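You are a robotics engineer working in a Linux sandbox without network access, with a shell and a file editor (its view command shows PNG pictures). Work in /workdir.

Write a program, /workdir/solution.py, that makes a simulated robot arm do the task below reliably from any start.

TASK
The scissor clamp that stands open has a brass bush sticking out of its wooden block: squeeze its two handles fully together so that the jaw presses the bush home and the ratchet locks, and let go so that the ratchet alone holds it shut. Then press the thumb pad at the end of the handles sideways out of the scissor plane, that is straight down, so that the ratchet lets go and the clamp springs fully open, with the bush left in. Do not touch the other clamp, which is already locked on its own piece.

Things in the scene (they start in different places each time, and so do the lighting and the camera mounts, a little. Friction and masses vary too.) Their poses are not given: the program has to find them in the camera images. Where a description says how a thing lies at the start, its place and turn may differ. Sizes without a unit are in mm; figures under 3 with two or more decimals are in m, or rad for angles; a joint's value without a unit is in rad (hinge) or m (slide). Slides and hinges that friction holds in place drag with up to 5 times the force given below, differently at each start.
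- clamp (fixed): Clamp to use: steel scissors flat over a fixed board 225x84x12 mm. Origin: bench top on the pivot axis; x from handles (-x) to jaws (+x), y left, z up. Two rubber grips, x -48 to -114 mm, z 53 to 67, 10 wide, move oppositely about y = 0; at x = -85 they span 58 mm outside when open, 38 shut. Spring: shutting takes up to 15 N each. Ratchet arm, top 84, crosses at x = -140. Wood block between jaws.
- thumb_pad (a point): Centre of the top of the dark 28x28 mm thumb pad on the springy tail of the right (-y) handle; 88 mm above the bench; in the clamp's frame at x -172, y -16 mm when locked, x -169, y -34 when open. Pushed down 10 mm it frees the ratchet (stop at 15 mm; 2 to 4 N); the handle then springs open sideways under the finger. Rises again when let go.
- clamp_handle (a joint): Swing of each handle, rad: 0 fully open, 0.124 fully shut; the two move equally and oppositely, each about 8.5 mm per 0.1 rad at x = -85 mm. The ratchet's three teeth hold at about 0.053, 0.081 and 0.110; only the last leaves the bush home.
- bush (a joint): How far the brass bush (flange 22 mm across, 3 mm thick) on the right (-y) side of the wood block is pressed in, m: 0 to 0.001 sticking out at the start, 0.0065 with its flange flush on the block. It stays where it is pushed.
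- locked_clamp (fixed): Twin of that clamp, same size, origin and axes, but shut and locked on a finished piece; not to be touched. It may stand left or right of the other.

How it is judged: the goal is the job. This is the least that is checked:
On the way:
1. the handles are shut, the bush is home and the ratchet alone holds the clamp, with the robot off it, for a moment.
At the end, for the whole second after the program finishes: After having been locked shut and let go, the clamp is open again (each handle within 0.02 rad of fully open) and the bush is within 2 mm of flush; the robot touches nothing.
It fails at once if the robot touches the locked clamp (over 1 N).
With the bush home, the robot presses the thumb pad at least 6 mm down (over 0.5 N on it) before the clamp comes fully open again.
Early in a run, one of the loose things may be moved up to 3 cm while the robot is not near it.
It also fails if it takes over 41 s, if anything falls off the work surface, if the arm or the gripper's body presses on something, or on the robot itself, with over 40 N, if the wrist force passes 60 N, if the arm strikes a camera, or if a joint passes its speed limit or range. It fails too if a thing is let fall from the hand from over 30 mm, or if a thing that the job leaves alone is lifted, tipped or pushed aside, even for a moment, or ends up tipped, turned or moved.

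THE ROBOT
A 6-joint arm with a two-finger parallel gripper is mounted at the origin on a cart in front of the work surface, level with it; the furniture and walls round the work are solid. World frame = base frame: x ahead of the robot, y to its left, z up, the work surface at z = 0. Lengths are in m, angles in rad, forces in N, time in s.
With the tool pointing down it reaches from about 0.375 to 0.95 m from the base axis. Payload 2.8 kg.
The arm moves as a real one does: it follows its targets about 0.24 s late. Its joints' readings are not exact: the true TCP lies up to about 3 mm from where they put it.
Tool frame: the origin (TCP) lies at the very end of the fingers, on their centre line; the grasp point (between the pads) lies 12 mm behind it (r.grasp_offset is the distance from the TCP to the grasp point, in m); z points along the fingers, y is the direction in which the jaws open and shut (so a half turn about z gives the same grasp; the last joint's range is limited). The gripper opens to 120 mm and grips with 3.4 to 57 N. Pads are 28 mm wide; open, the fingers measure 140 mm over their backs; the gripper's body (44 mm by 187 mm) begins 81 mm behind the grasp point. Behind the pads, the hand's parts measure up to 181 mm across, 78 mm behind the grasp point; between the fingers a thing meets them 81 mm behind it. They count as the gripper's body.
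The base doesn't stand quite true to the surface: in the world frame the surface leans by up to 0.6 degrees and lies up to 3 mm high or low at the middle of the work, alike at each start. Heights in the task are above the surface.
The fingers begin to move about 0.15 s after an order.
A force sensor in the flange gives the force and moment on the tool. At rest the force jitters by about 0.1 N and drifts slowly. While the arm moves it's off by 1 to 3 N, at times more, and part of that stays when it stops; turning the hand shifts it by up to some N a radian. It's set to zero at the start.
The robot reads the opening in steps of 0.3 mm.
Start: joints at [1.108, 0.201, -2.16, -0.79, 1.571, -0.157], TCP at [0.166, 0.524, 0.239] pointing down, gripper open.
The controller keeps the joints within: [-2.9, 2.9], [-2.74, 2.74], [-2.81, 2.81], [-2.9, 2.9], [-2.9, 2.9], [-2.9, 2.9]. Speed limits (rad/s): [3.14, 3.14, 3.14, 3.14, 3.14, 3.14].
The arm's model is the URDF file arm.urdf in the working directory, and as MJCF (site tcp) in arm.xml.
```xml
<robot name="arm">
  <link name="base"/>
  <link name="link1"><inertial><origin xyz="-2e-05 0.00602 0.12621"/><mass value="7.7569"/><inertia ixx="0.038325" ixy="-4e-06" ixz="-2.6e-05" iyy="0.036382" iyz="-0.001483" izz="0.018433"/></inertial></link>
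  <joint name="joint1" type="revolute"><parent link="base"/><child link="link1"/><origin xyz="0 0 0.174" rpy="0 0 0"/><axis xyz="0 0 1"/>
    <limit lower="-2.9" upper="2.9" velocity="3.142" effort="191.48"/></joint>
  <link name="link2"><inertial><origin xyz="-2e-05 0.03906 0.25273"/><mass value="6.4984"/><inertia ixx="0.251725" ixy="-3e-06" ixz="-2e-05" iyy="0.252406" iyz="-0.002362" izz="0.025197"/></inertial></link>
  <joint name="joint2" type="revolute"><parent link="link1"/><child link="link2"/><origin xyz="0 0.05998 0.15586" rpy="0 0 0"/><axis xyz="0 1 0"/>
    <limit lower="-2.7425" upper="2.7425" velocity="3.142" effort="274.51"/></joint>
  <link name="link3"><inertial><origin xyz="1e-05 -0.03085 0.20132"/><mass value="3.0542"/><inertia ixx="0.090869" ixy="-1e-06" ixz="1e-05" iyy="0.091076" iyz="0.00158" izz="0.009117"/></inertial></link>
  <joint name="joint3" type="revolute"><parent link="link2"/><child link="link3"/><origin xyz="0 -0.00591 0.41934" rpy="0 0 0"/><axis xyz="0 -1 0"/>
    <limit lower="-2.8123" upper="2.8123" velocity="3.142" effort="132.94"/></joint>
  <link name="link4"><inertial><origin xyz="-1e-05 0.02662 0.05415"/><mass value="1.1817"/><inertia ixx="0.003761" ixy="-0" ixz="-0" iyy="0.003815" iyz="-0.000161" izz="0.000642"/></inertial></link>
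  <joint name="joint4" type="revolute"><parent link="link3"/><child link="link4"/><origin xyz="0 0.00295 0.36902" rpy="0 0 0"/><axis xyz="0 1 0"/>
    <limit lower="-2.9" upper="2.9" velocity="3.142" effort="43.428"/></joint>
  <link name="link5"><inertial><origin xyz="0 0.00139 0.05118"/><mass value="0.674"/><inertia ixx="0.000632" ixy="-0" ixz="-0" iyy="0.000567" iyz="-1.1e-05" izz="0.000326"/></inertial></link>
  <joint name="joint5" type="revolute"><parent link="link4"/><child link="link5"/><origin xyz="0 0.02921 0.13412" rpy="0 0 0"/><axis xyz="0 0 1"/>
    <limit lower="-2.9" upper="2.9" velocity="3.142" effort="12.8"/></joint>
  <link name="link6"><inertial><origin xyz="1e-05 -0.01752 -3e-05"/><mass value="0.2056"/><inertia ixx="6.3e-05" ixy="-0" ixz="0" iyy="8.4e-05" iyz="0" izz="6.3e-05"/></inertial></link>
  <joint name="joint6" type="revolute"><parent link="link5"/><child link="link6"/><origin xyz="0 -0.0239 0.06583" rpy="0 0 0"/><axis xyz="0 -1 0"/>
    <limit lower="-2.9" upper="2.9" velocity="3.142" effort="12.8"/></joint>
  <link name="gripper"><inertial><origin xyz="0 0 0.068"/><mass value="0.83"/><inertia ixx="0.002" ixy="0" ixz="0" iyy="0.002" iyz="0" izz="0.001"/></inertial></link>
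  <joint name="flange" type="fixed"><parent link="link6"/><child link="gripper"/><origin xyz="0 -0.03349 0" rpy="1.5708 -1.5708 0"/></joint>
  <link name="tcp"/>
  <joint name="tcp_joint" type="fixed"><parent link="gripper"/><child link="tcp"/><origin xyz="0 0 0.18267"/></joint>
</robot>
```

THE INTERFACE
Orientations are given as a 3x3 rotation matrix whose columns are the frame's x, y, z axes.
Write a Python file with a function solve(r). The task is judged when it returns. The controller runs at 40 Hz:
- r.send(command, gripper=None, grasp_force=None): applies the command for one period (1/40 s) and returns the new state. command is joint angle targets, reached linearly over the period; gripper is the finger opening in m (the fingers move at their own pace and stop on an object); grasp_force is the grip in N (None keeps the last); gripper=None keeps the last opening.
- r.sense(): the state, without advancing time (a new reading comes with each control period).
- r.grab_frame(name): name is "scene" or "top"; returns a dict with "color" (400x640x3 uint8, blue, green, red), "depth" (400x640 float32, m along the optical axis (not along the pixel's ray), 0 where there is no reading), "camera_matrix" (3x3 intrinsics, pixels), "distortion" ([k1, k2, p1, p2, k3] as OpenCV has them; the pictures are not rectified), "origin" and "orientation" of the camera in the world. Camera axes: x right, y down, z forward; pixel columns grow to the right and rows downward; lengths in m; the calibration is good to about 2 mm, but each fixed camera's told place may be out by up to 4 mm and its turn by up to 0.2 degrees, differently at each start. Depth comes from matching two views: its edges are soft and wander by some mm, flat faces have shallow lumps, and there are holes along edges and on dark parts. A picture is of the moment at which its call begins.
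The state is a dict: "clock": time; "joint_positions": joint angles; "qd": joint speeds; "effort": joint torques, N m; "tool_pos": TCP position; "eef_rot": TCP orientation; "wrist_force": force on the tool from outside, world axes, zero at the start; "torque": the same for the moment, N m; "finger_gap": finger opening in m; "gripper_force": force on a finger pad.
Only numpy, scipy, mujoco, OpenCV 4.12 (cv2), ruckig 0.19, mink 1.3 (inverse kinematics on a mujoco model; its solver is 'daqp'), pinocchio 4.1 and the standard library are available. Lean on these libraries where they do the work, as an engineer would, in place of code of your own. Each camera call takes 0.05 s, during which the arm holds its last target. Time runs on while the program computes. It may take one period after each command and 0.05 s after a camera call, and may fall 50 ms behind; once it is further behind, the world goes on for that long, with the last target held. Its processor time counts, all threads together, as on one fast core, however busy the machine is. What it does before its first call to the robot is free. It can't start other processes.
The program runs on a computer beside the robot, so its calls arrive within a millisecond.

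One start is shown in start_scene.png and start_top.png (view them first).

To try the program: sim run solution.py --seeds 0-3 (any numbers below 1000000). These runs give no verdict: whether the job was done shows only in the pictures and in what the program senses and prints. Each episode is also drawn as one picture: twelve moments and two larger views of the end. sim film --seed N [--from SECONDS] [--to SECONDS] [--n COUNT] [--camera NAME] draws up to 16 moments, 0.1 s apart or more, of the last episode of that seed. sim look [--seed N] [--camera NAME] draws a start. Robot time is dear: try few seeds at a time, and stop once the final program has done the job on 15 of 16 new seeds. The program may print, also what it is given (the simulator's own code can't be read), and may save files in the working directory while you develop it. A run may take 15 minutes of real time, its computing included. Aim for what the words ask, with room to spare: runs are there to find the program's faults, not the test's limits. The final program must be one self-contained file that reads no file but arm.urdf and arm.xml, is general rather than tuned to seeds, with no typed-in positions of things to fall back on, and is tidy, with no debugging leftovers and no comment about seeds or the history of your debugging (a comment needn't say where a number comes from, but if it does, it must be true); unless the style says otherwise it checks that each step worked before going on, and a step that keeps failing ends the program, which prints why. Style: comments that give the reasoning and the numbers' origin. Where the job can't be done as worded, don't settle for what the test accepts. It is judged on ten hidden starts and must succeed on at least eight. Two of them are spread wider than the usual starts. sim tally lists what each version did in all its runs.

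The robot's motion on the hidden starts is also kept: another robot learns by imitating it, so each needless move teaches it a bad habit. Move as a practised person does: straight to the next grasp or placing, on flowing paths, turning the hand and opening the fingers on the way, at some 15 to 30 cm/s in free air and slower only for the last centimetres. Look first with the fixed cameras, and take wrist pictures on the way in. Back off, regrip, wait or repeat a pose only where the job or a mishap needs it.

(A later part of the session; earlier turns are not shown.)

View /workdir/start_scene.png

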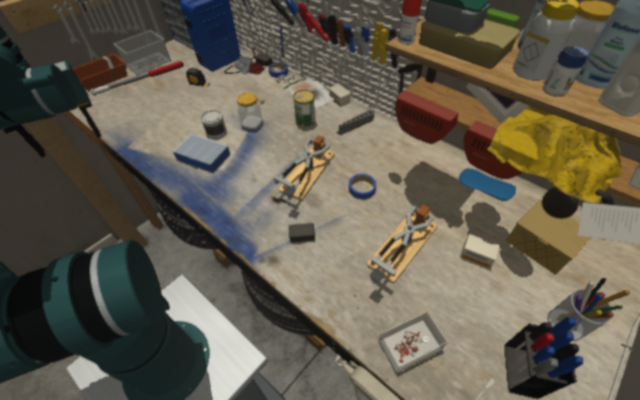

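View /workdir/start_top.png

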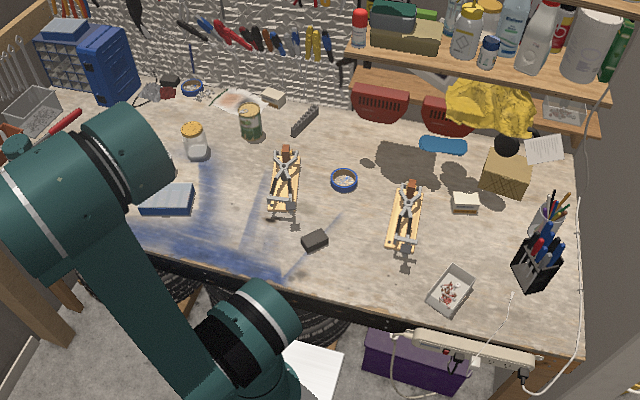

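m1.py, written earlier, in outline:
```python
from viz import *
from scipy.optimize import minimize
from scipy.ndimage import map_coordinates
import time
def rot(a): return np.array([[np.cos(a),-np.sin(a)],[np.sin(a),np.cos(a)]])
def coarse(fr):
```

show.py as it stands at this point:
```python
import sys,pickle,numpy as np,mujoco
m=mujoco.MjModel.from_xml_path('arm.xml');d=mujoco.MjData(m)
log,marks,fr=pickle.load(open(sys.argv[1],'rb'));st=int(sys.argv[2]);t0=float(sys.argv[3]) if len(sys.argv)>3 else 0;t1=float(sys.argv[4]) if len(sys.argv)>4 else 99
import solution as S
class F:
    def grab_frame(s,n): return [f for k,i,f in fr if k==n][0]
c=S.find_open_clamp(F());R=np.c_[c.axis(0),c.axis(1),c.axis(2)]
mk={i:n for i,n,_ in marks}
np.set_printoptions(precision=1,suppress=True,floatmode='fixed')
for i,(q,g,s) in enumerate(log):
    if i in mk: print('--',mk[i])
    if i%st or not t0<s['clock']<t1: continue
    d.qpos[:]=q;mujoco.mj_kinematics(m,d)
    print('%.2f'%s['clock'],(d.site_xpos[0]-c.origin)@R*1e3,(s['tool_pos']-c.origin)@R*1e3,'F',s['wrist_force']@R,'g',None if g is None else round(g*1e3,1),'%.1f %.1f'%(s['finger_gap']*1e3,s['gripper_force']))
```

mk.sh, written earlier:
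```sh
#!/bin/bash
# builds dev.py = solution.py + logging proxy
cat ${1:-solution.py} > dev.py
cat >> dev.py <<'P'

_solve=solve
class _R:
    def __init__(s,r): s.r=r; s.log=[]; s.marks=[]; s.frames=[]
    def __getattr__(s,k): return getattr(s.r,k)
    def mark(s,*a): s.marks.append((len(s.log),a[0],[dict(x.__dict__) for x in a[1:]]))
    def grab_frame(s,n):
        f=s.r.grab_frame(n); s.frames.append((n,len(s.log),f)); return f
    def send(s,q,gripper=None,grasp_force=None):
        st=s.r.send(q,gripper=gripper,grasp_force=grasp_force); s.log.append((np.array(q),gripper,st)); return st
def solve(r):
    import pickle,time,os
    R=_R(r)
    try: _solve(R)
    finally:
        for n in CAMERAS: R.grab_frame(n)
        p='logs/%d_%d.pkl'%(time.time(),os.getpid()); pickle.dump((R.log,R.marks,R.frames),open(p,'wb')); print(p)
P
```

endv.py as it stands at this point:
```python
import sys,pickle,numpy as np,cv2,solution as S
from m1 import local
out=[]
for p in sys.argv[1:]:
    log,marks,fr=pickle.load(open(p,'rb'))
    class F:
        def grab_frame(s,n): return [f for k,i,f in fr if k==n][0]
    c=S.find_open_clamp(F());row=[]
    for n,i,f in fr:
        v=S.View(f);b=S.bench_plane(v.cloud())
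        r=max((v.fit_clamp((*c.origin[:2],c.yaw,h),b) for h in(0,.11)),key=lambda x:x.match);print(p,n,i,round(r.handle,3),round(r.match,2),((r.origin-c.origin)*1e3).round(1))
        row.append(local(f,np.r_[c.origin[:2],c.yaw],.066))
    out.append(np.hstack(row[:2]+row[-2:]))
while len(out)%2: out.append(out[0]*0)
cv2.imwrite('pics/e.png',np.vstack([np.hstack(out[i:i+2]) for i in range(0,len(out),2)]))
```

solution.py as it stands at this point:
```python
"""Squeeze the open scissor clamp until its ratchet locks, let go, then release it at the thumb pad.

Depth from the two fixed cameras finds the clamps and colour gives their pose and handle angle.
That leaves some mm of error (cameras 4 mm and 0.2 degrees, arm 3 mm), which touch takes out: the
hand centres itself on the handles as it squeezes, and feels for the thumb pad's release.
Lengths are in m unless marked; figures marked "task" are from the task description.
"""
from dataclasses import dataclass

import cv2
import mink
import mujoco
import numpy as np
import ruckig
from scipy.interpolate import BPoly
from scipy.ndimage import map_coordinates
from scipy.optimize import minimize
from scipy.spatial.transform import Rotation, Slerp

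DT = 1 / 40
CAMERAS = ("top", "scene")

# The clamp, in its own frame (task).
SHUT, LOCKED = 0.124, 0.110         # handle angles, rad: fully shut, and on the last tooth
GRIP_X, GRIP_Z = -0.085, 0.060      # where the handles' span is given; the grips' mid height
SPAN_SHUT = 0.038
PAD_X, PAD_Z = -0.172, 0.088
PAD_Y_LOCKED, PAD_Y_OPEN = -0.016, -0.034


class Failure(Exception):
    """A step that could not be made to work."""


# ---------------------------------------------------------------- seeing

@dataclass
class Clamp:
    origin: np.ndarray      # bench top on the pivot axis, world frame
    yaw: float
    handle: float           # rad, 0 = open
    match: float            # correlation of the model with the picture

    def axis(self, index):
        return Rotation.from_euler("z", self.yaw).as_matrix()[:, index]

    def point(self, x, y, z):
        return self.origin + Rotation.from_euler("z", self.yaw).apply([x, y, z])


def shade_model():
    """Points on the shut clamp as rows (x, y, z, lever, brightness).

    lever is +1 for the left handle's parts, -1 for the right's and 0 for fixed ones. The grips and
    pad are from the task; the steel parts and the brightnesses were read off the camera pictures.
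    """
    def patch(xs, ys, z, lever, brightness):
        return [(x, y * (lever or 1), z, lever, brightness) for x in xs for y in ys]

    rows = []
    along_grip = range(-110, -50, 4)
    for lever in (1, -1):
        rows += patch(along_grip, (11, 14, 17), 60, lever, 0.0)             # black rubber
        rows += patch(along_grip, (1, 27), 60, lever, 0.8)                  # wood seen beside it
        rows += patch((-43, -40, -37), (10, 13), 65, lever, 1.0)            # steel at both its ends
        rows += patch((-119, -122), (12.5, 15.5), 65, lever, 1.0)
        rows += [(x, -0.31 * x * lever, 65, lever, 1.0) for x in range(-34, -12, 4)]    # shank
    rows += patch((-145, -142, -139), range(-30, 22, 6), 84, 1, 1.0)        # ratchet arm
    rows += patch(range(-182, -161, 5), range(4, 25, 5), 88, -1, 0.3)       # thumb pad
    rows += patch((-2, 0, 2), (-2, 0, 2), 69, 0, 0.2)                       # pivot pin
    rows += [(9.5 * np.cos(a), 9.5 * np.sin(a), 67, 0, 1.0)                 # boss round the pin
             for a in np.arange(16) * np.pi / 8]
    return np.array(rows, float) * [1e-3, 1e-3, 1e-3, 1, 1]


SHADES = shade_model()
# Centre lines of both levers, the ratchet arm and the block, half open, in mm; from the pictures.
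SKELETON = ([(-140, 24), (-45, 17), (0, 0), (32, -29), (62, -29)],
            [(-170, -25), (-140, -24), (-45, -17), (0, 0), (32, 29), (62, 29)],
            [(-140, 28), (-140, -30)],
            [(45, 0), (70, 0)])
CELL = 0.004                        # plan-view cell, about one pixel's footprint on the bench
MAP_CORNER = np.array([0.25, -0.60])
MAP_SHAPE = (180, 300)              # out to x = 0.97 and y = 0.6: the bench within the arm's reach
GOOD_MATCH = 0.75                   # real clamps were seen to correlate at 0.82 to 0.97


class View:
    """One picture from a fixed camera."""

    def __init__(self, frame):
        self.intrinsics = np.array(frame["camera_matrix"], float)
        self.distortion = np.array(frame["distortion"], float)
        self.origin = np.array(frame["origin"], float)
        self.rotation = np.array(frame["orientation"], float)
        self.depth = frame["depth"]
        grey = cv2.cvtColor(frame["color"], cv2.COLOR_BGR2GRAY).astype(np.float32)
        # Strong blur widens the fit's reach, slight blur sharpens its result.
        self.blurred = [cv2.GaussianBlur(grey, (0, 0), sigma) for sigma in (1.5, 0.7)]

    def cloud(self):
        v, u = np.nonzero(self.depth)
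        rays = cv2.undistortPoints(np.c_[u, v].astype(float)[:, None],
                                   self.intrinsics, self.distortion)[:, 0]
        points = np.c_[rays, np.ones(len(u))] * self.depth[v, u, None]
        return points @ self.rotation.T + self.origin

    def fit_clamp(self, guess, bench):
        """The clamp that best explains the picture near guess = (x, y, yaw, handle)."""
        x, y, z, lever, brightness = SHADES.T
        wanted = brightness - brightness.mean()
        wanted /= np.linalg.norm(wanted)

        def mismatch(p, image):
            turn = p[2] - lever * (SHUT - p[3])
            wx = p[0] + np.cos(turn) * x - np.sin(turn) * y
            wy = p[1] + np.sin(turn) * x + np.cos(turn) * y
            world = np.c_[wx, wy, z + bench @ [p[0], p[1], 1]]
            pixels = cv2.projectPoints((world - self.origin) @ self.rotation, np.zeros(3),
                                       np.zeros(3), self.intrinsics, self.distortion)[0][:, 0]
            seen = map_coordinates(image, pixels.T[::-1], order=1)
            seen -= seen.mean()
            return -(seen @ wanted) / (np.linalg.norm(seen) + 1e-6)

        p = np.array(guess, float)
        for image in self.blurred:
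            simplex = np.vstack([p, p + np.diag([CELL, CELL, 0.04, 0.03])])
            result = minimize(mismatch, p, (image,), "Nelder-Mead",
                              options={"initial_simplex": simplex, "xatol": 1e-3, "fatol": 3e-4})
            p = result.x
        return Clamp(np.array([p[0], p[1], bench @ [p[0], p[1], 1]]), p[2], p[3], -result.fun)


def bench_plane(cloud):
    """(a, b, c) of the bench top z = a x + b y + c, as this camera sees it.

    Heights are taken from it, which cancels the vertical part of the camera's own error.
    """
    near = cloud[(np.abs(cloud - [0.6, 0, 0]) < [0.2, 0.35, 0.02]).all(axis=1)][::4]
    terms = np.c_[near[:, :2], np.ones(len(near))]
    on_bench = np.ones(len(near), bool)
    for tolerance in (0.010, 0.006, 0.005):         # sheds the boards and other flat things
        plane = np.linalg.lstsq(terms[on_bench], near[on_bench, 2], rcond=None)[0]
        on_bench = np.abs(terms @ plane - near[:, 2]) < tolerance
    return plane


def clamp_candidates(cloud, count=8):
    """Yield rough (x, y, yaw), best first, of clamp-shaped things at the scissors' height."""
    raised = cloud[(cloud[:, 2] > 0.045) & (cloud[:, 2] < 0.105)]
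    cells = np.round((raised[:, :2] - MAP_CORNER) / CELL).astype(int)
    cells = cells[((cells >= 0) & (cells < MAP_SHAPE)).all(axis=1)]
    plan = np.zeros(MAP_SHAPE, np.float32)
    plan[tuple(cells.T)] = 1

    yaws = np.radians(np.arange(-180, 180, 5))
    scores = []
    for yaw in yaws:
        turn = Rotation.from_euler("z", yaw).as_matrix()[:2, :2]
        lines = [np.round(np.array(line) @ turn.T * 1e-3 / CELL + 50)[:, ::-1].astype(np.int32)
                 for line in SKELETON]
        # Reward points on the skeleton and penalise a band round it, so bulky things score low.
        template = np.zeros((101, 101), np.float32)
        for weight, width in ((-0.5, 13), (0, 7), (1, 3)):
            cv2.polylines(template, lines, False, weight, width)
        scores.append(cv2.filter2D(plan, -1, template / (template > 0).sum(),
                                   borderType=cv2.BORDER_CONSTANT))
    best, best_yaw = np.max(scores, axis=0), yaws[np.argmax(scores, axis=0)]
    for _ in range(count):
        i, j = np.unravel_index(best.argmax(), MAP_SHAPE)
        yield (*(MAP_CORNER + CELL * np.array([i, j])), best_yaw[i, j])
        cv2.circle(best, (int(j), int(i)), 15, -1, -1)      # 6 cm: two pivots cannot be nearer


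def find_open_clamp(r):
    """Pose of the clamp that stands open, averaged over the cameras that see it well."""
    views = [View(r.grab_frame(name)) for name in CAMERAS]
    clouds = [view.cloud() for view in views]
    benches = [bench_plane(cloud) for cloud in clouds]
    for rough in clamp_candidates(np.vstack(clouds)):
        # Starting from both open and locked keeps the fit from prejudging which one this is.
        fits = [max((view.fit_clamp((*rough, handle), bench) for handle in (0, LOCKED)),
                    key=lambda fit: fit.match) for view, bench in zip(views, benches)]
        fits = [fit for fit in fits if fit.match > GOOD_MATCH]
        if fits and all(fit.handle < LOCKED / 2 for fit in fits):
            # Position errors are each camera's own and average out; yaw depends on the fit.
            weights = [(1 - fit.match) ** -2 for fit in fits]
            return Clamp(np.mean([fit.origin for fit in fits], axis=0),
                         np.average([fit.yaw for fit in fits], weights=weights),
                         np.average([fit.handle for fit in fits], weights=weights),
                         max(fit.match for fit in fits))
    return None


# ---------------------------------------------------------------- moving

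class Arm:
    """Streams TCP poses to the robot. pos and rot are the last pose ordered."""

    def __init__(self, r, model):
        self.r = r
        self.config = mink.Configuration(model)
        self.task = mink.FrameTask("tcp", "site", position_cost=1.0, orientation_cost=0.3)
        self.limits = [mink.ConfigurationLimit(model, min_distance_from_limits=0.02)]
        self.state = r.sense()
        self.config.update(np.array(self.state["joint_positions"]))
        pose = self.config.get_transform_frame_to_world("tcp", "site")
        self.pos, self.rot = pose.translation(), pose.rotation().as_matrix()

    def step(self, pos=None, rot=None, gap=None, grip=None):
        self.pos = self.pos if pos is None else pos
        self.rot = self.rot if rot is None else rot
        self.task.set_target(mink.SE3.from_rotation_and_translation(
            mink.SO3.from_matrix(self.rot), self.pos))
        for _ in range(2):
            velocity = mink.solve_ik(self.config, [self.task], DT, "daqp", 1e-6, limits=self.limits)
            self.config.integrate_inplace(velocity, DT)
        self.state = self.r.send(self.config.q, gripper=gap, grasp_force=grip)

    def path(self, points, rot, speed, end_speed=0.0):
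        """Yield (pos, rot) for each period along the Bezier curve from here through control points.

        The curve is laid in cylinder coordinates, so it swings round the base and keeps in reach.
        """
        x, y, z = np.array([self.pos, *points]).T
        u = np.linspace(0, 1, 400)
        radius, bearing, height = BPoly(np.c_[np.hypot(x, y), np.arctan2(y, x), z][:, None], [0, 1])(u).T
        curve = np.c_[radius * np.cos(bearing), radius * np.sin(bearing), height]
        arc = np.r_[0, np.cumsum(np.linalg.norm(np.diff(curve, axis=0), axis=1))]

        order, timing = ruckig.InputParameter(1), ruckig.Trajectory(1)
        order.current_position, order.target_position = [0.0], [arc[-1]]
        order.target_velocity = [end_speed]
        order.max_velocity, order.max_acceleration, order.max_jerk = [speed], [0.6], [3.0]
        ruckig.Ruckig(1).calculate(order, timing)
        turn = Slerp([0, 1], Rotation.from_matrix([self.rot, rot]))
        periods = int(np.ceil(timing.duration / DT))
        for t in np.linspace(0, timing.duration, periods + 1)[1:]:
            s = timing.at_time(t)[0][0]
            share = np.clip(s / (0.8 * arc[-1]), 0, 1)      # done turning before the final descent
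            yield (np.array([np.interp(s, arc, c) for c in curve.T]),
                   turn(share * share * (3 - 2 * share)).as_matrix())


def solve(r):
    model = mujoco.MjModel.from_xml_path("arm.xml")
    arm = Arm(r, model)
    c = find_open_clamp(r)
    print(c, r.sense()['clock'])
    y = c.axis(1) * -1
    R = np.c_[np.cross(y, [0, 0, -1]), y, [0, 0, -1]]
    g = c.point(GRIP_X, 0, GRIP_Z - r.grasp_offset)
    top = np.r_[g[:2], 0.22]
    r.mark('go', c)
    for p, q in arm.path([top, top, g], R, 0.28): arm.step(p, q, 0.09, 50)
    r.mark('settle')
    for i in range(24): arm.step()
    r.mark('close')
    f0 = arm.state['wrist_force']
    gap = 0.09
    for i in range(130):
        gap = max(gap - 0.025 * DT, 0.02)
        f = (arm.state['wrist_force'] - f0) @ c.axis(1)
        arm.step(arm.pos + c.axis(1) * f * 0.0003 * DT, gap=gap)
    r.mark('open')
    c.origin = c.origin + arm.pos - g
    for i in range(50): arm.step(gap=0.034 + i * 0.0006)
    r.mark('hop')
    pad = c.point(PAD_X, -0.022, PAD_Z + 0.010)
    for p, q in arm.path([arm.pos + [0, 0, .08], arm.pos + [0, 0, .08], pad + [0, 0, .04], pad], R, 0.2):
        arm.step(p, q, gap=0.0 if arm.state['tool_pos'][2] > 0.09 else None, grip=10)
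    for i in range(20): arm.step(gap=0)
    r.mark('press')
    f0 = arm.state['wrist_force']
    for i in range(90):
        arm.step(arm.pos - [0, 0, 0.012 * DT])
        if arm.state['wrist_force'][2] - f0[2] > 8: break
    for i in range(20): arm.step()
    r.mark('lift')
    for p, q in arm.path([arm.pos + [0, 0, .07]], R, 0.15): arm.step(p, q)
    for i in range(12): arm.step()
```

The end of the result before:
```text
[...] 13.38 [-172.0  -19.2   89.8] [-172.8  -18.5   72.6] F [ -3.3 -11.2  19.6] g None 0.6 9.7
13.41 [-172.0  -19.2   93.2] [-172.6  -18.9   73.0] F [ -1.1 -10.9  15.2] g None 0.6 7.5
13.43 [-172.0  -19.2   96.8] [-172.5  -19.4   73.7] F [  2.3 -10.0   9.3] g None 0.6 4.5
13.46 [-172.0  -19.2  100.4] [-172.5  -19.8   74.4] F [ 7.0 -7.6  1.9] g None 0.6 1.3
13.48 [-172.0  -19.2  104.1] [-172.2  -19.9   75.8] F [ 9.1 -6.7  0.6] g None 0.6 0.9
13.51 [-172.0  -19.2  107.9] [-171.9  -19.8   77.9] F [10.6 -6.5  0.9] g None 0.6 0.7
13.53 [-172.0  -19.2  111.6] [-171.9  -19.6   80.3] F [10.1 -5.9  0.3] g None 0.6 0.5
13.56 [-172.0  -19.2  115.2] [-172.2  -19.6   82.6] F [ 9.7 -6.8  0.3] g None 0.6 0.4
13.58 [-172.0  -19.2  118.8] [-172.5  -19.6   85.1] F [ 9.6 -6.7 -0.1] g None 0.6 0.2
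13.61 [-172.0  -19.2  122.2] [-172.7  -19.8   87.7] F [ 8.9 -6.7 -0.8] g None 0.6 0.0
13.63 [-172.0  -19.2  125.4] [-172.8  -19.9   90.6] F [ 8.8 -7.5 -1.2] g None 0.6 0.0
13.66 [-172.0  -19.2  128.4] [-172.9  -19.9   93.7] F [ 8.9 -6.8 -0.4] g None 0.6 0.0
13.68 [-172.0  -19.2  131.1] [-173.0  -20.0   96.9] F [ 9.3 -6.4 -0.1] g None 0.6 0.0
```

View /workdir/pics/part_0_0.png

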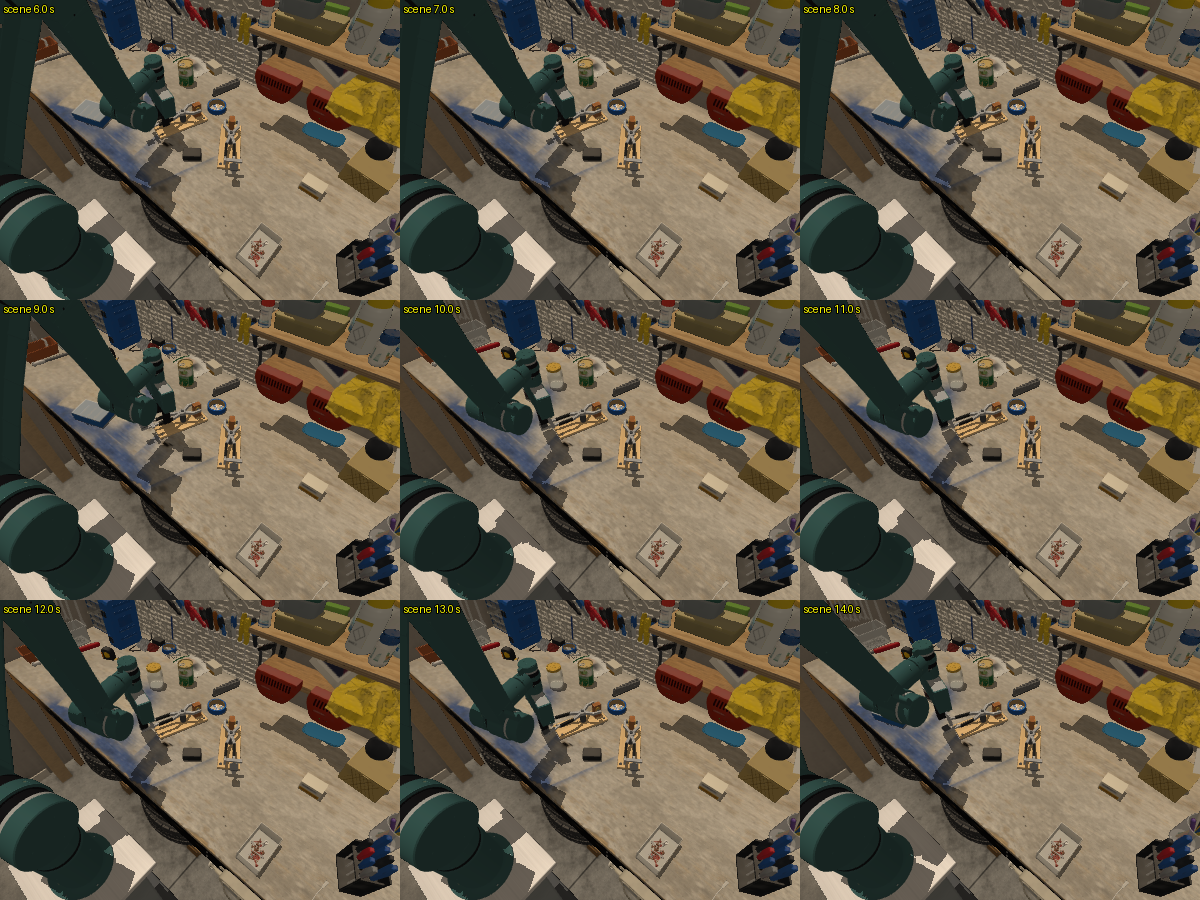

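```bash
cd /workdir; cat > edit.py <<'E'
s=open('solution.py').read()
s=s[:s.index('def solve(r):')]
s=s.replace('''SPAN_SHUT = 0.038
''','''SPAN_OPEN, SPAN_SHUT = 0.058, 0.038
''').replace('''SHUT, LOCKED = 0.124, 0.110         # handle angles, rad: fully shut, and on the last tooth
''','''SHUT, LOCKED = 0.124, 0.110         # handle angles, rad: fully shut, and on the last tooth
FIRST_TOOTH = 0.053
''')
a=s.index('    def fit_clamp'); b=s.index('def bench_plane')
s=s[:a]+'''    def project(self, p, bench):
        """Pixel rows, columns and depths of the model's points for p = (x, y, yaw, handle)."""
        x, y, z, lever, _ = SHADES.T
        turn = p[2] - lever * (SHUT - p[3])
        world = np.c_[p[0] + np.cos(turn) * x - np.sin(turn) * y,
                      p[1] + np.sin(turn) * x + np.cos(turn) * y,
                      z + bench @ [p[0], p[1], 1]]
        local = (world - self.origin) @ self.rotation
        pixels = cv2.projectPoints(local, np.zeros(3), np.zeros(3),
                                   self.intrinsics, self.distortion)[0][:, 0]
        return pixels.T[::-1], local[:, 2]

    def fit_from(self, guess, bench):
        """The clamp that best explains the picture near guess = (x, y, yaw, handle)."""
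        # Leave out points that the arm hides: there the depth reading is much nearer.
        pixels, depths = self.project(guess, bench)
        reading = map_coordinates(self.depth, pixels, order=0)
        visible = (reading == 0) | (reading > depths - 0.06)
        if visible.mean() < 0.6:
            return Clamp(np.zeros(3), 0.0, 0.0, match=0.0)
        wanted = SHADES[visible, 4] - SHADES[visible, 4].mean()
        wanted /= np.linalg.norm(wanted)

        def mismatch(p, image):
            seen = map_coordinates(image, self.project(p, bench)[0][:, visible], order=1)
            seen -= seen.mean()
            return -(seen @ wanted) / (np.linalg.norm(seen) + 1e-6)

        p = np.array(guess, float)
        for image in self.blurred:
            simplex = np.vstack([p, p + np.diag([CELL, CELL, 0.04, 0.03])])
            result = minimize(mismatch, p, (image,), "Nelder-Mead",
                              options={"initial_simplex": simplex, "xatol": 1e-3, "fatol": 3e-4})
            p = result.x
        return Clamp(np.array([p[0], p[1], bench @ [p[0], p[1], 1]]), p[2], p[3], -result.fun)

    def fit_clamp(self, pose, bench):
        """Fit near pose = (x, y, yaw) from both open and locked, so as not to prejudge the state."""
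        return max((self.fit_from((*pose, handle), bench) for handle in (0, LOCKED)),
                   key=lambda fit: fit.match)


'''+s[b:]
s=s.replace('''        # Starting from both open and locked keeps the fit from prejudging which one this is.
        fits = [max((view.fit_clamp((*rough, handle), bench) for handle in (0, LOCKED)),
                    key=lambda fit: fit.match) for view, bench in zip(views, benches)]
''','''        fits = [view.fit_clamp(rough, bench) for view, bench in zip(views, benches)]
''')
s=s.replace('''    return None

''','''    return None


def see_handle_angle(r, clamp):
    """The handle angle now, from the camera with the better view, or None if neither has one."""
    level = np.array([0, 0, clamp.origin[2]])
    fit = max((View(r.grab_frame(name)).fit_clamp((*clamp.origin[:2], clamp.yaw), level)
               for name in CAMERAS), key=lambda fit: fit.match)
    return fit.handle if fit.match > SHADED_MATCH else None

''',1)
s=s.replace('''0.82 to 0.97
''','''0.82 to 0.97
SHADED_MATCH = 0.6                  # with the hand above it, the clamp lies partly in shadow
''')
s=s.replace('''    def path(self,''','''    def hold(self, seconds, **fingers):
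        for _ in range(round(seconds / DT)):
            self.step(**fingers)

    def rise(self, height):
        """Straight up to the given TCP height, and wait for the arm to get there."""
        for pos, rot in self.path([np.r_[self.pos[:2], height]], self.rot, 0.2):
            self.step(pos, rot)
        self.hold(LAG)

    def path(self,''')
s=s.replace('''DT = 1 / 40
''','''DT = 1 / 40
LAG = 0.24                          # s, the arm behind its targets (task)
UP = np.array([0.0, 0.0, 1.0])
TRIES = 3
''')
s=s.replace('''        radius, bearing, height = BPoly(np.c_[np.hypot(x, y), np.arctan2(y, x), z][:, None], [0, 1])(u).T
''','''        controls = np.c_[np.hypot(x, y), np.arctan2(y, x), z]
        radius, bearing, height = BPoly(controls[:, None], [0, 1])(u).T
''')
s+='''def hand_frame(clamp, point):
    """Orientation for working at point: fingers down, jaws across the handles."""
    radius = np.hypot(*point[:2])
    tangent = np.cross(UP, point) / radius
    # Of the two equal grasps, this one leaves the last joint within a quarter turn of mid range.
    across = clamp.axis(1) * (-1 if clamp.axis(1) @ tangent > 0 else 1)
    down = np.c_[np.cross(across, -UP), across, -UP]
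    # Pointing straight down the arm reaches no nearer than 0.375 (task). Nearer than that, lean
    # the hand outward about its tips: the wrist, 0.216 up (arm model), makes up the difference.
    lean = np.clip((0.385 - radius) / 0.216, 0, 0.4)
    return Rotation.from_rotvec(lean * tangent).as_matrix() @ down


# ---------------------------------------------------------------- the job

TOUCH = 0.3                 # N on a finger pad; it reads 0 in free air, even with the arm moving
BLOCKED = 15.0              # N upward on the wrist: far above the 3 N it is off by in motion (task)
FINGER_SPEED = 0.04         # m/s on the handles: slow enough for the arm to yield as they close
PRESS_SPEED = 0.025         # m/s: the arm trails by 6 mm, half the pad's travel


def reach_handles(arm, clamp):
    """One sweep from the start to straddling the grips."""
    goal = clamp.point(GRIP_X, 0, GRIP_Z - arm.r.grasp_offset)
    # A doubled control point above the goal keeps the swing high and makes its end vertical.
    above = goal + 0.17 * UP
    gap = SPAN_OPEN + 0.030         # 15 mm a side, twice the camera and arm errors together
    steps = list(arm.path([above, above, goal], hand_frame(clamp, goal), 0.28))
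    for pos, rot in steps + steps[-1:] * round(1.0 / DT):
        arm.step(pos, rot, gap=gap)
        if arm.state["wrist_force"][2] > BLOCKED:
            raise Failure("the fingers met something on the way down to the handles")
        # The last 8 mm are done by the time the fingers have closed in.
        if np.linalg.norm(arm.state["tool_pos"] - goal) < 0.008:
            arm.pos = goal
            return
    raise Failure("the arm did not arrive at the handles")


def squeeze(arm, clamp, grip):
    """Close on the handles until the fingers stall; True if that shut them fully.

    The handles move symmetrically, so they push an off-centre hand onto the clamp's mid line.
    The arm is soft enough to show that in its readings, and its target follows to shed the load.
    """
    across = clamp.axis(1)
    gap = min(arm.state["finger_gap"], SPAN_OPEN + 0.018)       # the free part is closed at once
    stalled = 0.0
    for _ in range(round(3.0 / DT)):
        gap = max(gap - FINGER_SPEED * DT, SPAN_SHUT - 0.015)
        pushed = (arm.state["tool_pos"] - arm.pos) @ across
        give = pushed * DT / LAG if arm.state["gripper_force"] > TOUCH else 0.0
        arm.step(arm.pos + give * across, gap=gap, grip=grip)
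        stalled = stalled + DT if arm.state["gripper_force"] > 0.9 * grip else 0.0
        shut = SPAN_SHUT - 0.010 < arm.state["finger_gap"] < SPAN_SHUT + 0.0005
        if shut and stalled > 0.1:
            return True
    return False


def let_go(arm):
    """Ease the fingers off; True if the handles stay behind, held on the last tooth.

    At the pads' rear edge the handles span 41 mm on the last tooth and 46.5 mm on the one before
    (from the task's tooth angles). Between these, unlocked handles would still follow the fingers
    with the spring's force, measured at about 5 N.
    """
    gap = arm.state["finger_gap"]
    for _ in range(round(1.0 / DT)):
        gap += FINGER_SPEED * DT
        arm.step(gap=gap)
        if arm.state["finger_gap"] > 0.0435:
            return arm.state["gripper_force"] < 2.0
    return False


def lock(arm, clamp):
    """Press the bush home and leave the ratchet holding; corrects clamp.origin by what was felt."""
    # The spring takes up to 15 N (task) and the bush adds its friction; 57 N is all the hand has.
    for grip in (50, 57, 57):
        shut = squeeze(arm, clamp, grip)
        centre, span = arm.state["tool_pos"], arm.state["finger_gap"]
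        if let_go(arm) and shut:
            clamp.origin = clamp.origin + clamp.axis(1) * ((centre - clamp.origin) @ clamp.axis(1))
            return
    raise Failure(f"the ratchet would not hold on its last tooth (squeezed to {span * 1e3:.1f} mm)")


def reach_pad(arm, clamp):
    """Arc to just over the thumb pad, shutting the fingers into one blunt tip on the way."""
    # Midway between the pad's locked and open places, the tip stays on it as it springs aside.
    # 3 mm behind its centre, the 28 mm wide tip clears the ratchet arm by 12 mm.
    goal = clamp.point(PAD_X - 0.003, (PAD_Y_LOCKED + PAD_Y_OPEN) / 2 + 0.003, PAD_Z + 0.008)
    top = clamp.origin[2] + PAD_Z + 0.045
    out = np.r_[arm.pos[:2], max(top, arm.pos[2])]
    over = np.r_[goal[:2], top]
    for pos, rot in arm.path([out, out, over, goal], hand_frame(clamp, goal), 0.22, PRESS_SPEED):
        clear = arm.state["tool_pos"][2] > clamp.origin[2] + GRIP_Z + 0.020
        arm.step(pos, rot, gap=0.0 if clear else SPAN_OPEN + 0.010, grip=20)


def press_pad(arm, clamp, travel):
    """Feel for the pad, push it down by travel and give the spring time; False if it is not there."""
    floor = clamp.origin[2] + PAD_Z - 0.020     # the arm trails, so this searches 14 mm down
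    touched = False
    while arm.pos[2] > floor:
        arm.step(np.r_[arm.pos[:2], max(arm.pos[2] - PRESS_SPEED * DT, floor)])
        if not touched and arm.state["gripper_force"] > TOUCH:
            touched = True
            floor = arm.state["tool_pos"][2] - travel
        if arm.state["wrist_force"][2] > BLOCKED:
            break
    arm.hold(LAG + 0.15)            # the handles were seen to fly open within 0.1 s
    return touched


def release(arm, clamp):
    """Press the thumb pad, lift off, and check in the cameras that the clamp stands open."""
    # From first touch the ratchet was felt to let go after 9 mm and the stop to come after 13 mm
    # (less than the task's 10 and 15, as the pad tilts). A repeat goes right onto the stop.
    for travel in (0.0125, 0.015, 0.015):
        reach_pad(arm, clamp)
        touched = press_pad(arm, clamp, travel)
        arm.rise(clamp.origin[2] + PAD_Z + 0.07)
        handle = see_handle_angle(arm.r, clamp)
        if handle is None and touched:
            print("The thumb pad was pressed, but no camera can see whether the clamp opened.")
            return
        if handle is not None and handle < FIRST_TOOTH * 0.6:       # only a tooth could hold it
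            print(f"Done: the clamp was locked and is open again (handles at {handle:.3f} rad).")
            return
    raise Failure("the clamp did not spring open" if touched else "the thumb pad was not felt")


def solve(r):
    arm = Arm(r, mujoco.MjModel.from_xml_path("arm.xml"))
    clamp = next(filter(None, (find_open_clamp(r) for _ in range(TRIES))), None)
    if clamp is None:
        print("Stopped: no open clamp was found in the pictures.")
        return
    try:
        reach_handles(arm, clamp)
        lock(arm, clamp)
        release(arm, clamp)
    except Failure as failure:
        print(f"Stopped: {failure}.")
        clear = clamp.origin[2] + PAD_Z + 0.06
        if arm.pos[2] < clear:
            arm.hold(LAG, gap=SPAN_OPEN + 0.030)
            arm.rise(clear)
'''
open('solution.py','w').write(s)
E
python edit.py; ./mk.sh; rm logs/*; sim run dev.py --seeds 1-3
cat > endv.py <<'E'
import sys,pickle,numpy as np,cv2,solution as S
from m1 import local
out=[]
for p in sys.argv[1:]:
    log,marks,fr=pickle.load(open(p,'rb'))
    class F:
        def grab_frame(s,n): return [f for k,i,f in fr if k==n][0]
    c=S.find_open_clamp(F());row=[];txt=''
    for n,i,f in fr[:-2]:
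        v=S.View(f);r=v.fit_clamp((*c.origin[:2],c.yaw),np.r_[0,0,c.origin[2]]);txt+=' | %s %.3f m%.2f'%(n,r.handle,r.match)
        row.append(local(f,np.r_[c.origin[:2],c.yaw],.066))
    A=lambda k:np.array([s[k] for _,_,s in log]);gf=A('gripper_force');tp=(A('tool_pos')-c.origin)@np.c_[c.axis(0),c.axis(1),c.axis(2)]*1e3;gap=A('finger_gap')*1e3;Fo=A('wrist_force')
    k=gf.argmax();j=k+np.argmax(gap[k:]>43.5);m=np.nonzero((gap<5)&(gf>.3))[0];n0=np.argmax(gf>.3)
    print(p[-8:],c.origin.round(3),'yaw %.2f'%c.yaw,txt)
    print('     off %.1f shut %.1f sqF %.1f relF %.1f'%(tp[k,1],gap[:j].min(),np.linalg.norm(Fo[n0:j]-Fo[n0-1],axis=1).max(),gf[j]),'touch z %.1f min z %.1f Fz %.1f'%(tp[m[0],2],tp[m,2].min(),Fo[m,2].max()) if len(m) else 'no touch','q3 %.2f'%A('joint_positions')[:,2].min())
    out.append(np.hstack(row[:1]+row[-2:]))
while len(out)%3: out.append(out[0]*0)
cv2.imwrite('pics/e.png',cv2.resize(np.vstack([np.hstack(out[i:i+3]) for i in range(0,len(out),3)]),None,fx=.75,fy=.75))
E
python endv.py logs/*;python show.py $(ls -t logs/*|head -1) 2 3
```

View /workdir/pics/e.png

```text
seed 1: ran (11.59 s, 0.42 s of it while the program computed)
  peaks (forces smoothed over 0.04 s; joint_speed as a share of its limit): {'wrist_N': 12.26, 'joint_speed': 0.29}
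  printed:
    The thumb pad was pressed, but no camera can see whether the clamp opened.
    logs/1799216508_1298.pkl
seed 2: ran (10.57 s, 0.32 s of it while the program computed)
  peaks (forces smoothed over 0.04 s; joint_speed as a share of its limit): {'wrist_N': 12.75, 'joint_speed': 0.31}
  printed:
    Done: the clamp was locked and is open again (handles at -0.010 rad).
    logs/1799216509_1299.pkl
seed 3: ran (11.43 s, 0.33 s of it while the program computed)
  peaks (forces smoothed over 0.04 s; joint_speed as a share of its limit): {'wrist_N': 14.77, 'joint_speed': 0.26}
  printed:
    Done: the clamp was locked and is open again (handles at 0.008 rad).
    logs/1799216508_1302.pkl
seed 1 drawn, picture: /workdir/pics/film_12_1.png
seed 2 drawn, picture: /workdir/pics/film_12_2.png
seed 3 drawn, picture: /workdir/pics/film_12_3.png
3 run
1298.pkl [ 0.522 -0.184 -0.002] yaw 0.14  | top 0.005 m0.91 | scene 0.014 m0.90 | top 0.000 m0.00 | scene 0.000 m0.00
     off -2.5 shut 35.3 sqF 12.6 relF 0.0 touch z 92.1 min z 80.0 Fz 6.7 q3 -2.61
1302.pkl [ 0.567 -0.121 -0.   ] yaw 0.29  | top 0.015 m0.92 | scene 0.001 m0.89 | top 0.006 m0.60 | scene 0.000 m0.00
     off -0.3 shut 35.3 sqF 15.7 relF 0.0 touch z 89.9 min z 78.0 Fz 6.4 q3 -2.53
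1299.pkl [0.552 0.057 0.001] yaw -0.70  | top 0.003 m0.97 | scene -0.008 m0.96 | top 0.000 m0.00 | scene -0.010 m0.94
     off 0.1 shut 35.3 sqF 14.3 relF 0.0 touch z 87.8 min z 75.5 Fz 6.9 q3 -2.58
3.04 [-85.1   0.1  80.7] [-90.2   9.7 141.7] F [-1.3 -2.9  1.0] g 88.0 87.9 0.0
3.09 [-85.0   0.0  71.8] [-87.4   7.5 129.2] F [-2.0 -2.3  0.4] g 88.0 87.9 0.0
3.14 [-85.0   0.0  64.4] [-85.5   5.8 117.0] F [-1.4 -2.8  0.2] g 88.0 87.9 0.0
3.19 [-85.0   0.0  58.5] [-84.3   4.6 105.5] F [-2.0 -3.0 -0.0] g 88.0 87.9 0.0
3.24 [-85.0   0.0  54.1] [-83.5   3.7  94.9] F [-1.3 -2.8 -0.3] g 88.0 87.9 0.0
3.29 [-85.0   0.0  51.1] [-83.0   3.1  85.4] F [-1.3 -2.5 -0.3] g 88.0 87.9 0.0
3.34 [-85.0   0.0  49.5] [-82.7   2.6  77.2] F [-1.1 -2.0  0.5] g 88.0 87.9 0.0
3.39 [-85.0   0.0  48.7] [-82.8   2.0  70.3] F [-1.6 -2.5  0.2] g 88.0 87.9 0.0
3.44 [-85.0   0.0  48.5] [-83.1   1.5  64.6] F [-2.4 -2.7  0.1] g 88.0 87.9 0.0
3.49 [-85.0   0.0  48.5] [-83.3   1.1  60.3] F [-2.1 -3.0  0.2] g 88.0 87.9 0.0
3.54 [-85.0  -0.0  48.5] [-83.4   1.0  57.2] F [-1.7 -2.1  0.3] g 88.0 87.9 0.0
3.59 [-85.0   0.0  48.5] [-83.6   0.8  54.9] F [-1.5 -2.4  0.7] g 75.0 87.9 0.0
3.64 [-85.0   0.0  48.5] [-83.7   0.7  53.2] F [-2.0 -2.6  0.7] g 73.0 87.9 0.0
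3.69 [-85.0  -0.0  48.5] [-83.8   0.6  52.0] F [-1.9 -2.5  0.6] g 71.0 87.9 0.0
3.74 [-85.0   0.0  48.5] [-83.9   0.5  51.1] F [-2.0 -2.6  0.4] g 69.0 86.0 0.0
3.79 [-85.0  -0.0  48.5] [-84.0   0.4  50.5] F [-2.2 -2.5  0.7] g 67.0 78.1 0.0
3.84 [-85.0   0.0  48.5] [-84.1   0.4  50.0] F [-2.5 -2.4  1.0] g 65.0 73.9 0.0
3.89 [-85.0   0.0  48.5] [-84.2   0.3  49.7] F [-2.2 -2.3  0.8] g 63.0 70.8 0.0
3.94 [-85.0  -0.0  48.5] [-84.2   0.2  49.4] F [-2.1 -2.0  0.9] g 61.0 68.7 0.0
3.99 [-85.0   0.0  48.5] [-84.3   0.2  49.2] F [-2.0 -2.3  0.7] g 59.0 66.6 0.0
4.04 [-85.0  -0.0  48.5] [-84.3   0.2  49.1] F [-1.8 -2.4  0.7] g 57.0 64.4 0.0
4.09 [-85.0   0.0  48.5] [-84.3   0.1  49.0] F [-1.7 -2.3  1.0] g 55.0 62.3 0.0
4.14 [-85.0   0.0  48.5] [-84.5   0.3  48.9] F [-2.9 -2.7  2.1] g 53.0 60.5 2.5
4.19 [-85.0   0.1  48.5] [-84.8   0.3  48.9] F [-4.7 -3.5  4.1] g 51.0 58.4 2.8
4.24 [-85.0   0.1  48.5] [-85.0   0.3  48.8] F [-5.8 -3.9  5.0] g 49.0 56.5 3.0
4.29 [-85.0   0.1  48.5] [-85.2   0.3  48.8] F [-7.5 -4.8  7.5] g 47.0 54.7 9.6
4.34 [-85.0   0.2  48.5] [-85.5   0.2  48.8] F [-8.9 -6.1 10.3] g 45.0 52.9 17.5
4.39 [-85.0   0.2  48.5] [-85.5   0.3  48.6] F [-8.4 -5.1  7.2] g 43.0 50.8 5.0
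4.44 [-85.0   0.2  48.5] [-85.6   0.2  48.5] F [-8.2 -4.2  5.9] g 41.0 48.6 13.5
4.49 [-85.0   0.2  48.5] [-85.8   0.2  48.5] F [-10.0  -5.5   9.2] g 39.0 46.8 19.0
4.54 [-85.0   0.2  48.5] [-85.7   0.2  48.3] F [-9.5 -5.2  7.2] g 37.0 44.7 6.8
4.59 [-85.0   0.2  48.5] [-85.9   0.1  48.3] F [-7.6 -3.5  1.8] g 35.0 42.9 17.0
4.64 [-85.0   0.2  48.5] [-86.1   0.1  48.3] F [-9.5 -5.4  5.5] g 33.0 40.7 20.5
4.69 [-85.0   0.2  48.5] [-86.1  -0.0  48.1] F [-6.4 -3.0 -1.0] g 31.0 38.6 7.7
4.74 [-85.0   0.1  48.5] [-86.2  -0.0  48.1] F [-8.9 -4.6  2.4] g 29.0 36.8 18.2
4.79 [-85.0   0.1  48.5] [-86.3   0.1  48.1] F [-10.4  -5.1   4.7] g 27.0 35.3 50.0
4.84 [-85.0   0.1  48.5] [-86.3   0.1  48.1] F [-10.3  -5.0   4.3] g 25.0 35.3 50.0
4.89 [-85.0   0.1  48.5] [-86.3   0.1  48.1] F [-10.1  -5.2   3.9] g 23.0 35.3 50.0
4.94 [-85.0   0.1  48.5] [-86.3   0.1  48.1] F [-10.2  -5.1   4.2] g 37.3 35.3 50.0
4.99 [-85.0   0.1  48.5] [-86.3   0.1  48.1] F [-10.3  -5.1   4.3] g 39.3 35.3 50.0
5.04 [-85.0   0.1  48.5] [-86.3   0.1  48.1] F [-10.3  -5.2   4.0] g 41.3 35.3 50.0
5.09 [-85.0   0.1  48.5] [-86.2  -0.0  48.1] F [-9.4 -5.1  3.5] g 43.3 36.8 16.9
5.14 [-85.0   0.1  48.5] [-86.1   0.0  48.1] F [-8.1 -4.2  1.7] g 45.3 38.3 5.4
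5.19 [-85.0   0.1  48.5] [-85.9   0.1  48.1] F [-6.1 -1.7 -1.7] g 47.3 40.1 2.3
5.24 [-85.0   0.1  48.5] [-83.9   0.4  49.1] F [-2.2 -1.5  0.4] g 49.3 42.0 0.0
5.29 [-85.0   0.1  48.5] [-84.4   0.2  48.8] F [-3.0 -1.7  0.1] g 51.3 43.8 0.0
5.34 [-85.0   0.1  48.6] [-84.7  -0.1  48.5] F [-2.9 -2.7 -0.2] g 68.0 45.9 0.0
5.39 [-85.0   0.1  49.0] [-83.9   0.3  49.1] F [-1.9 -2.3  0.7] g 68.0 47.7 0.0
5.44 [-85.0   0.1  50.1] [-84.6   0.1  48.7] F [-3.2 -2.3  0.1] g 68.0 49.9 0.0
5.49 [-85.0   0.1  52.3] [-84.4  -0.0  48.6] F [-2.4 -2.8 -0.1] g 68.0 56.8 0.0
5.54 [-85.0   0.1  55.9] [-84.2   0.4  49.0] F [-2.4 -2.4  0.5] g 68.0 64.1 0.0
5.59 [-85.0   0.1  60.9] [-84.5   0.0  48.7] F [-2.8 -2.6 -0.3] g 68.0 66.6 0.0
5.64 [-85.1   0.1  67.4] [-84.4  -0.0  49.0] F [-2.2 -2.0 -0.3] g 68.0 67.5 0.0
5.69 [-85.3   0.1  75.4] [-84.7  -0.3  50.8] F [-2.0 -2.2 -0.5] g 68.0 67.8 0.0
5.74 [-85.8  -0.0  84.5] [-85.2  -0.7  53.9] F [-1.8 -2.4 -0.7] g 68.0 67.8 0.0
5.79 [-86.9  -0.2  94.6] [-85.2  -0.7  58.7] F [-2.4 -2.2 -1.1] g 68.0 68.1 0.0
5.84 [-89.4  -0.5 104.9] [-85.0  -0.4  64.9] F [-2.2 -2.4 -0.3] g 68.0 68.1 0.0
5.89 [-94.3  -1.3 114.4] [-84.9  -0.5  72.0] F [-1.5 -2.5 -0.5] g 68.0 68.1 0.0
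5.94 [-102.4   -2.7  121.4] [-85.2  -0.7  80.0] F [-1.9 -2.4 -0.6] g 68.0 68.1 0.0
5.99 [-112.4   -4.5  125.0] [-86.0  -1.0  89.0] F [-1.4 -2.5 -0.5] g 0.0 68.1 0.0
6.04 [-122.9   -6.8  126.2] [-88.5  -1.0  98.2] F [-2.1 -2.0  0.3] g 0.0 68.1 0.0
6.09 [-133.4   -9.3  125.6] [-92.8  -1.4 106.6] F [-1.4 -2.7  0.5] g 0.0 68.1 0.0
6.14 [-143.4  -11.9  123.8] [-99.1  -2.2 113.4] F [-1.3 -2.2  0.5] g 0.0 61.7 0.0
6.19 [-152.6  -14.5  120.9] [-106.9   -3.6  118.2] F [-1.4 -2.7  0.9] g 0.0 50.5 0.0
6.24 [-160.5  -17.0  117.2] [-115.7   -5.5  120.9] F [-1.2 -2.5  1.0] g 0.0 37.1 0.0
6.29 [-166.5  -19.0  112.9] [-125.8   -8.6  120.8] F [-1.0 -2.1  0.5] g 0.0 23.1 0.0
6.34 [-170.7  -20.4  108.5] [-135.8  -11.8  119.4] F [-3.1 -2.3 -0.2] g 0.0 9.7 0.0
6.39 [-173.2  -21.3  104.4] [-144.1  -13.9  118.0] F [-2.4 -2.0 -0.4] g 0.0 3.3 0.0
6.44 [-174.3  -21.7  101.2] [-151.3  -15.9  116.8] F [-2.3 -3.0  0.1] g 0.0 1.2 0.0
6.49 [-174.8  -21.9   98.9] [-156.8  -16.6  115.6] F [-2.0 -2.1  1.3] g 0.0 0.6 0.0
6.54 [-175.0  -21.9   97.3] [-161.5  -18.3  112.5] F [-1.3 -2.2  0.6] g 0.0 0.6 0.0
6.59 [-175.0  -21.9   96.0] [-165.5  -19.6  109.2] F [-2.5 -2.6 -0.1] g 0.0 0.6 0.0
6.64 [-175.0  -21.9   94.7] [-168.0  -20.6  106.3] F [-2.4 -2.6  0.1] g None 0.6 0.0
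6.69 [-175.0  -21.9   93.5] [-169.8  -21.1  103.9] F [-1.8 -2.7 -0.3] g None 0.6 0.0
6.74 [-175.0  -21.9   92.2] [-170.9  -21.2  101.8] F [-1.5 -1.8  0.4] g None 0.6 0.0
6.79 [-175.0  -21.9   91.0] [-171.9  -21.4   99.7] F [-1.7 -2.0  0.2] g None 0.6 0.0
6.84 [-175.0  -21.9   89.7] [-172.6  -21.5   97.7] F [-1.8 -2.2  0.6] g None 0.6 0.0
6.89 [-175.0  -21.9   88.5] [-173.2  -21.6   95.9] F [-1.8 -2.1  0.9] g None 0.6 0.0
6.94 [-175.0  -21.9   87.2] [-173.7  -21.6   94.2] F [-2.2 -2.2  0.6] g None 0.6 0.0
6.99 [-175.0  -21.9   86.0] [-174.0  -21.7   92.7] F [-1.9 -2.6  0.9] g None 0.6 0.0
7.04 [-175.0  -21.9   84.7] [-174.3  -21.7   91.2] F [-2.1 -2.5  0.5] g None 0.6 0.0
7.09 [-175.0  -21.9   83.5] [-174.4  -21.7   89.8] F [-2.0 -2.8  0.4] g None 0.6 0.0
7.14 [-175.0  -21.9   82.2] [-174.6  -21.8   88.4] F [-1.8 -1.8  0.8] g None 0.6 0.0
7.19 [-175.0  -21.9   81.0] [-175.1  -21.7   87.1] F [-4.4 -3.5  3.6] g None 0.6 1.4
7.24 [-175.0  -21.9   79.7] [-175.7  -21.7   85.7] F [-6.0 -4.1  4.4] g None 0.6 2.0
7.29 [-175.0  -21.9   78.5] [-176.1  -21.7   84.3] F [-6.7 -3.9  4.8] g None 0.6 2.2
7.34 [-175.0  -21.9   77.2] [-176.1  -21.6   83.1] F [-7.7 -3.7  4.6] g None 0.6 2.4
7.39 [-175.0  -21.9   76.0] [-176.4  -21.6   81.7] F [-8.2 -3.3  5.0] g None 0.6 2.7
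7.44 [-175.0  -21.9   75.3] [-176.4  -21.6   80.4] F [-7.7 -3.5  5.2] g None 0.6 2.6
7.49 [-175.0  -21.9   75.3] [-175.7  -22.5   79.0] F [-4.1 -4.9  3.0] g None 0.6 1.4
7.54 [-175.0  -21.9   75.3] [-174.3  -23.1   77.9] F [-0.6 -5.8  2.2] g None 0.6 1.2
7.59 [-175.0  -21.9   75.3] [-174.7  -22.5   77.2] F [-1.9 -3.8  3.4] g None 0.6 1.2
7.64 [-175.0  -21.9   75.3] [-174.9  -22.5   76.4] F [-2.7 -3.7  2.9] g None 0.6 1.5
7.69 [-175.0  -21.9   75.3] [-175.1  -22.6   76.0] F [-3.0 -3.9  2.8] g None 0.6 1.4
7.74 [-175.0  -21.9   75.3] [-175.1  -22.5   75.8] F [-3.7 -4.2  4.4] g None 0.6 2.4
7.79 [-175.0  -21.9   75.3] [-175.1  -22.4   75.7] F [-4.4 -4.5  5.3] g None 0.6 2.8
7.84 [-175.0  -21.9   75.3] [-175.1  -22.4   75.6] F [-4.7 -5.1  5.8] g None 0.6 3.2
7.89 [-175.0  -21.9   75.3] [-175.1  -22.4   75.6] F [-4.6 -5.1  6.2] g None 0.6 3.4
7.94 [-175.0  -21.9   75.8] [-175.1  -22.4   75.5] F [-4.7 -5.1  6.6] g None 0.6 3.5
7.99 [-175.0  -21.9   76.9] [-175.1  -22.4   75.5] F [-5.0 -5.3  6.7] g None 0.6 3.6
8.04 [-175.0  -21.9   79.2] [-175.1  -22.4   75.5] F [-4.9 -5.1  6.8] g None 0.6 3.5
8.09 [-175.0  -21.9   82.9] [-175.1  -22.4   75.5] F [-5.1 -5.2  6.9] g None 0.6 3.6
8.14 [-175.0  -21.9   88.1] [-175.1  -22.4   75.5] F [-5.0 -5.1  6.7] g None 0.6 3.5
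8.19 [-175.0  -21.9   94.6] [-175.0  -22.5   76.0] F [-3.1 -3.7  2.1] g None 0.6 1.5
8.24 [-175.0  -21.9  102.1] [-174.7  -22.6   77.9] F [-1.4 -2.6  1.0] g None 0.6 0.8
8.29 [-175.0  -21.9  110.3] [-174.9  -22.7   81.1] F [-1.5 -2.1  0.3] g None 0.6 0.6
8.34 [-175.0  -21.9  118.8] [-175.1  -22.7   85.6] F [-1.8 -2.4  0.2] g None 0.6 0.3
8.39 [-175.0  -21.9  127.1] [-175.3  -22.8   90.9] F [-1.5 -1.9 -0.9] g None 0.6 0.0
8.44 [-175.0  -21.9  135.0] [-175.7  -23.3   97.0] F [-1.3 -2.2 -0.8] g None 0.6 0.0
8.49 [-175.0  -21.9  142.1] [-176.0  -23.7  103.8] F [-0.8 -2.7 -0.8] g None 0.6 0.0
8.54 [-175.0  -21.9  148.0] [-176.8  -24.5  110.8] F [-1.9 -2.2 -0.6] g None 0.6 0.0
8.59 [-175.0  -21.9  152.4] [-177.2  -25.0  117.9] F [-1.6 -2.4 -1.3] g None 0.6 0.0
8.64 [-175.0  -21.9  155.4] [-176.9  -24.7  125.4] F [-1.0 -2.5 -0.0] g None 0.6 0.0
8.69 [-175.0  -21.9  157.0] [-176.7  -24.4  132.3] F [-1.7 -2.7 -0.2] g None 0.6 0.0
8.74 [-175.0  -21.9  157.8] [-176.7  -24.4  138.2] F [-1.4 -2.0 -0.3] g None 0.6 0.0
8.79 [-175.0  -21.9  158.0] [-176.7  -24.4  143.1] F [-1.3 -2.6  0.8] g None 0.6 0.0
8.84 [-175.0  -21.9  158.0] [-176.7  -24.4  146.9] F [-2.2 -2.5  0.9] g None 0.6 0.0
8.89 [-175.0  -21.9  158.0] [-176.9  -24.6  149.5] F [-2.1 -2.4 -0.0] g None 0.6 0.0
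8.94 [-175.0  -21.9  158.0] [-176.8  -24.5  151.5] F [-2.2 -2.3 -0.6] g None 0.6 0.0
8.99 [-175.0  -21.9  158.0] [-176.4  -24.1  153.2] F [-2.3 -2.7  0.5] g None 0.6 0.0
9.04 [-175.0  -21.9  158.0] [-176.2  -23.5  154.5] F [-2.1 -2.7 -0.1] g None 0.6 0.0
```

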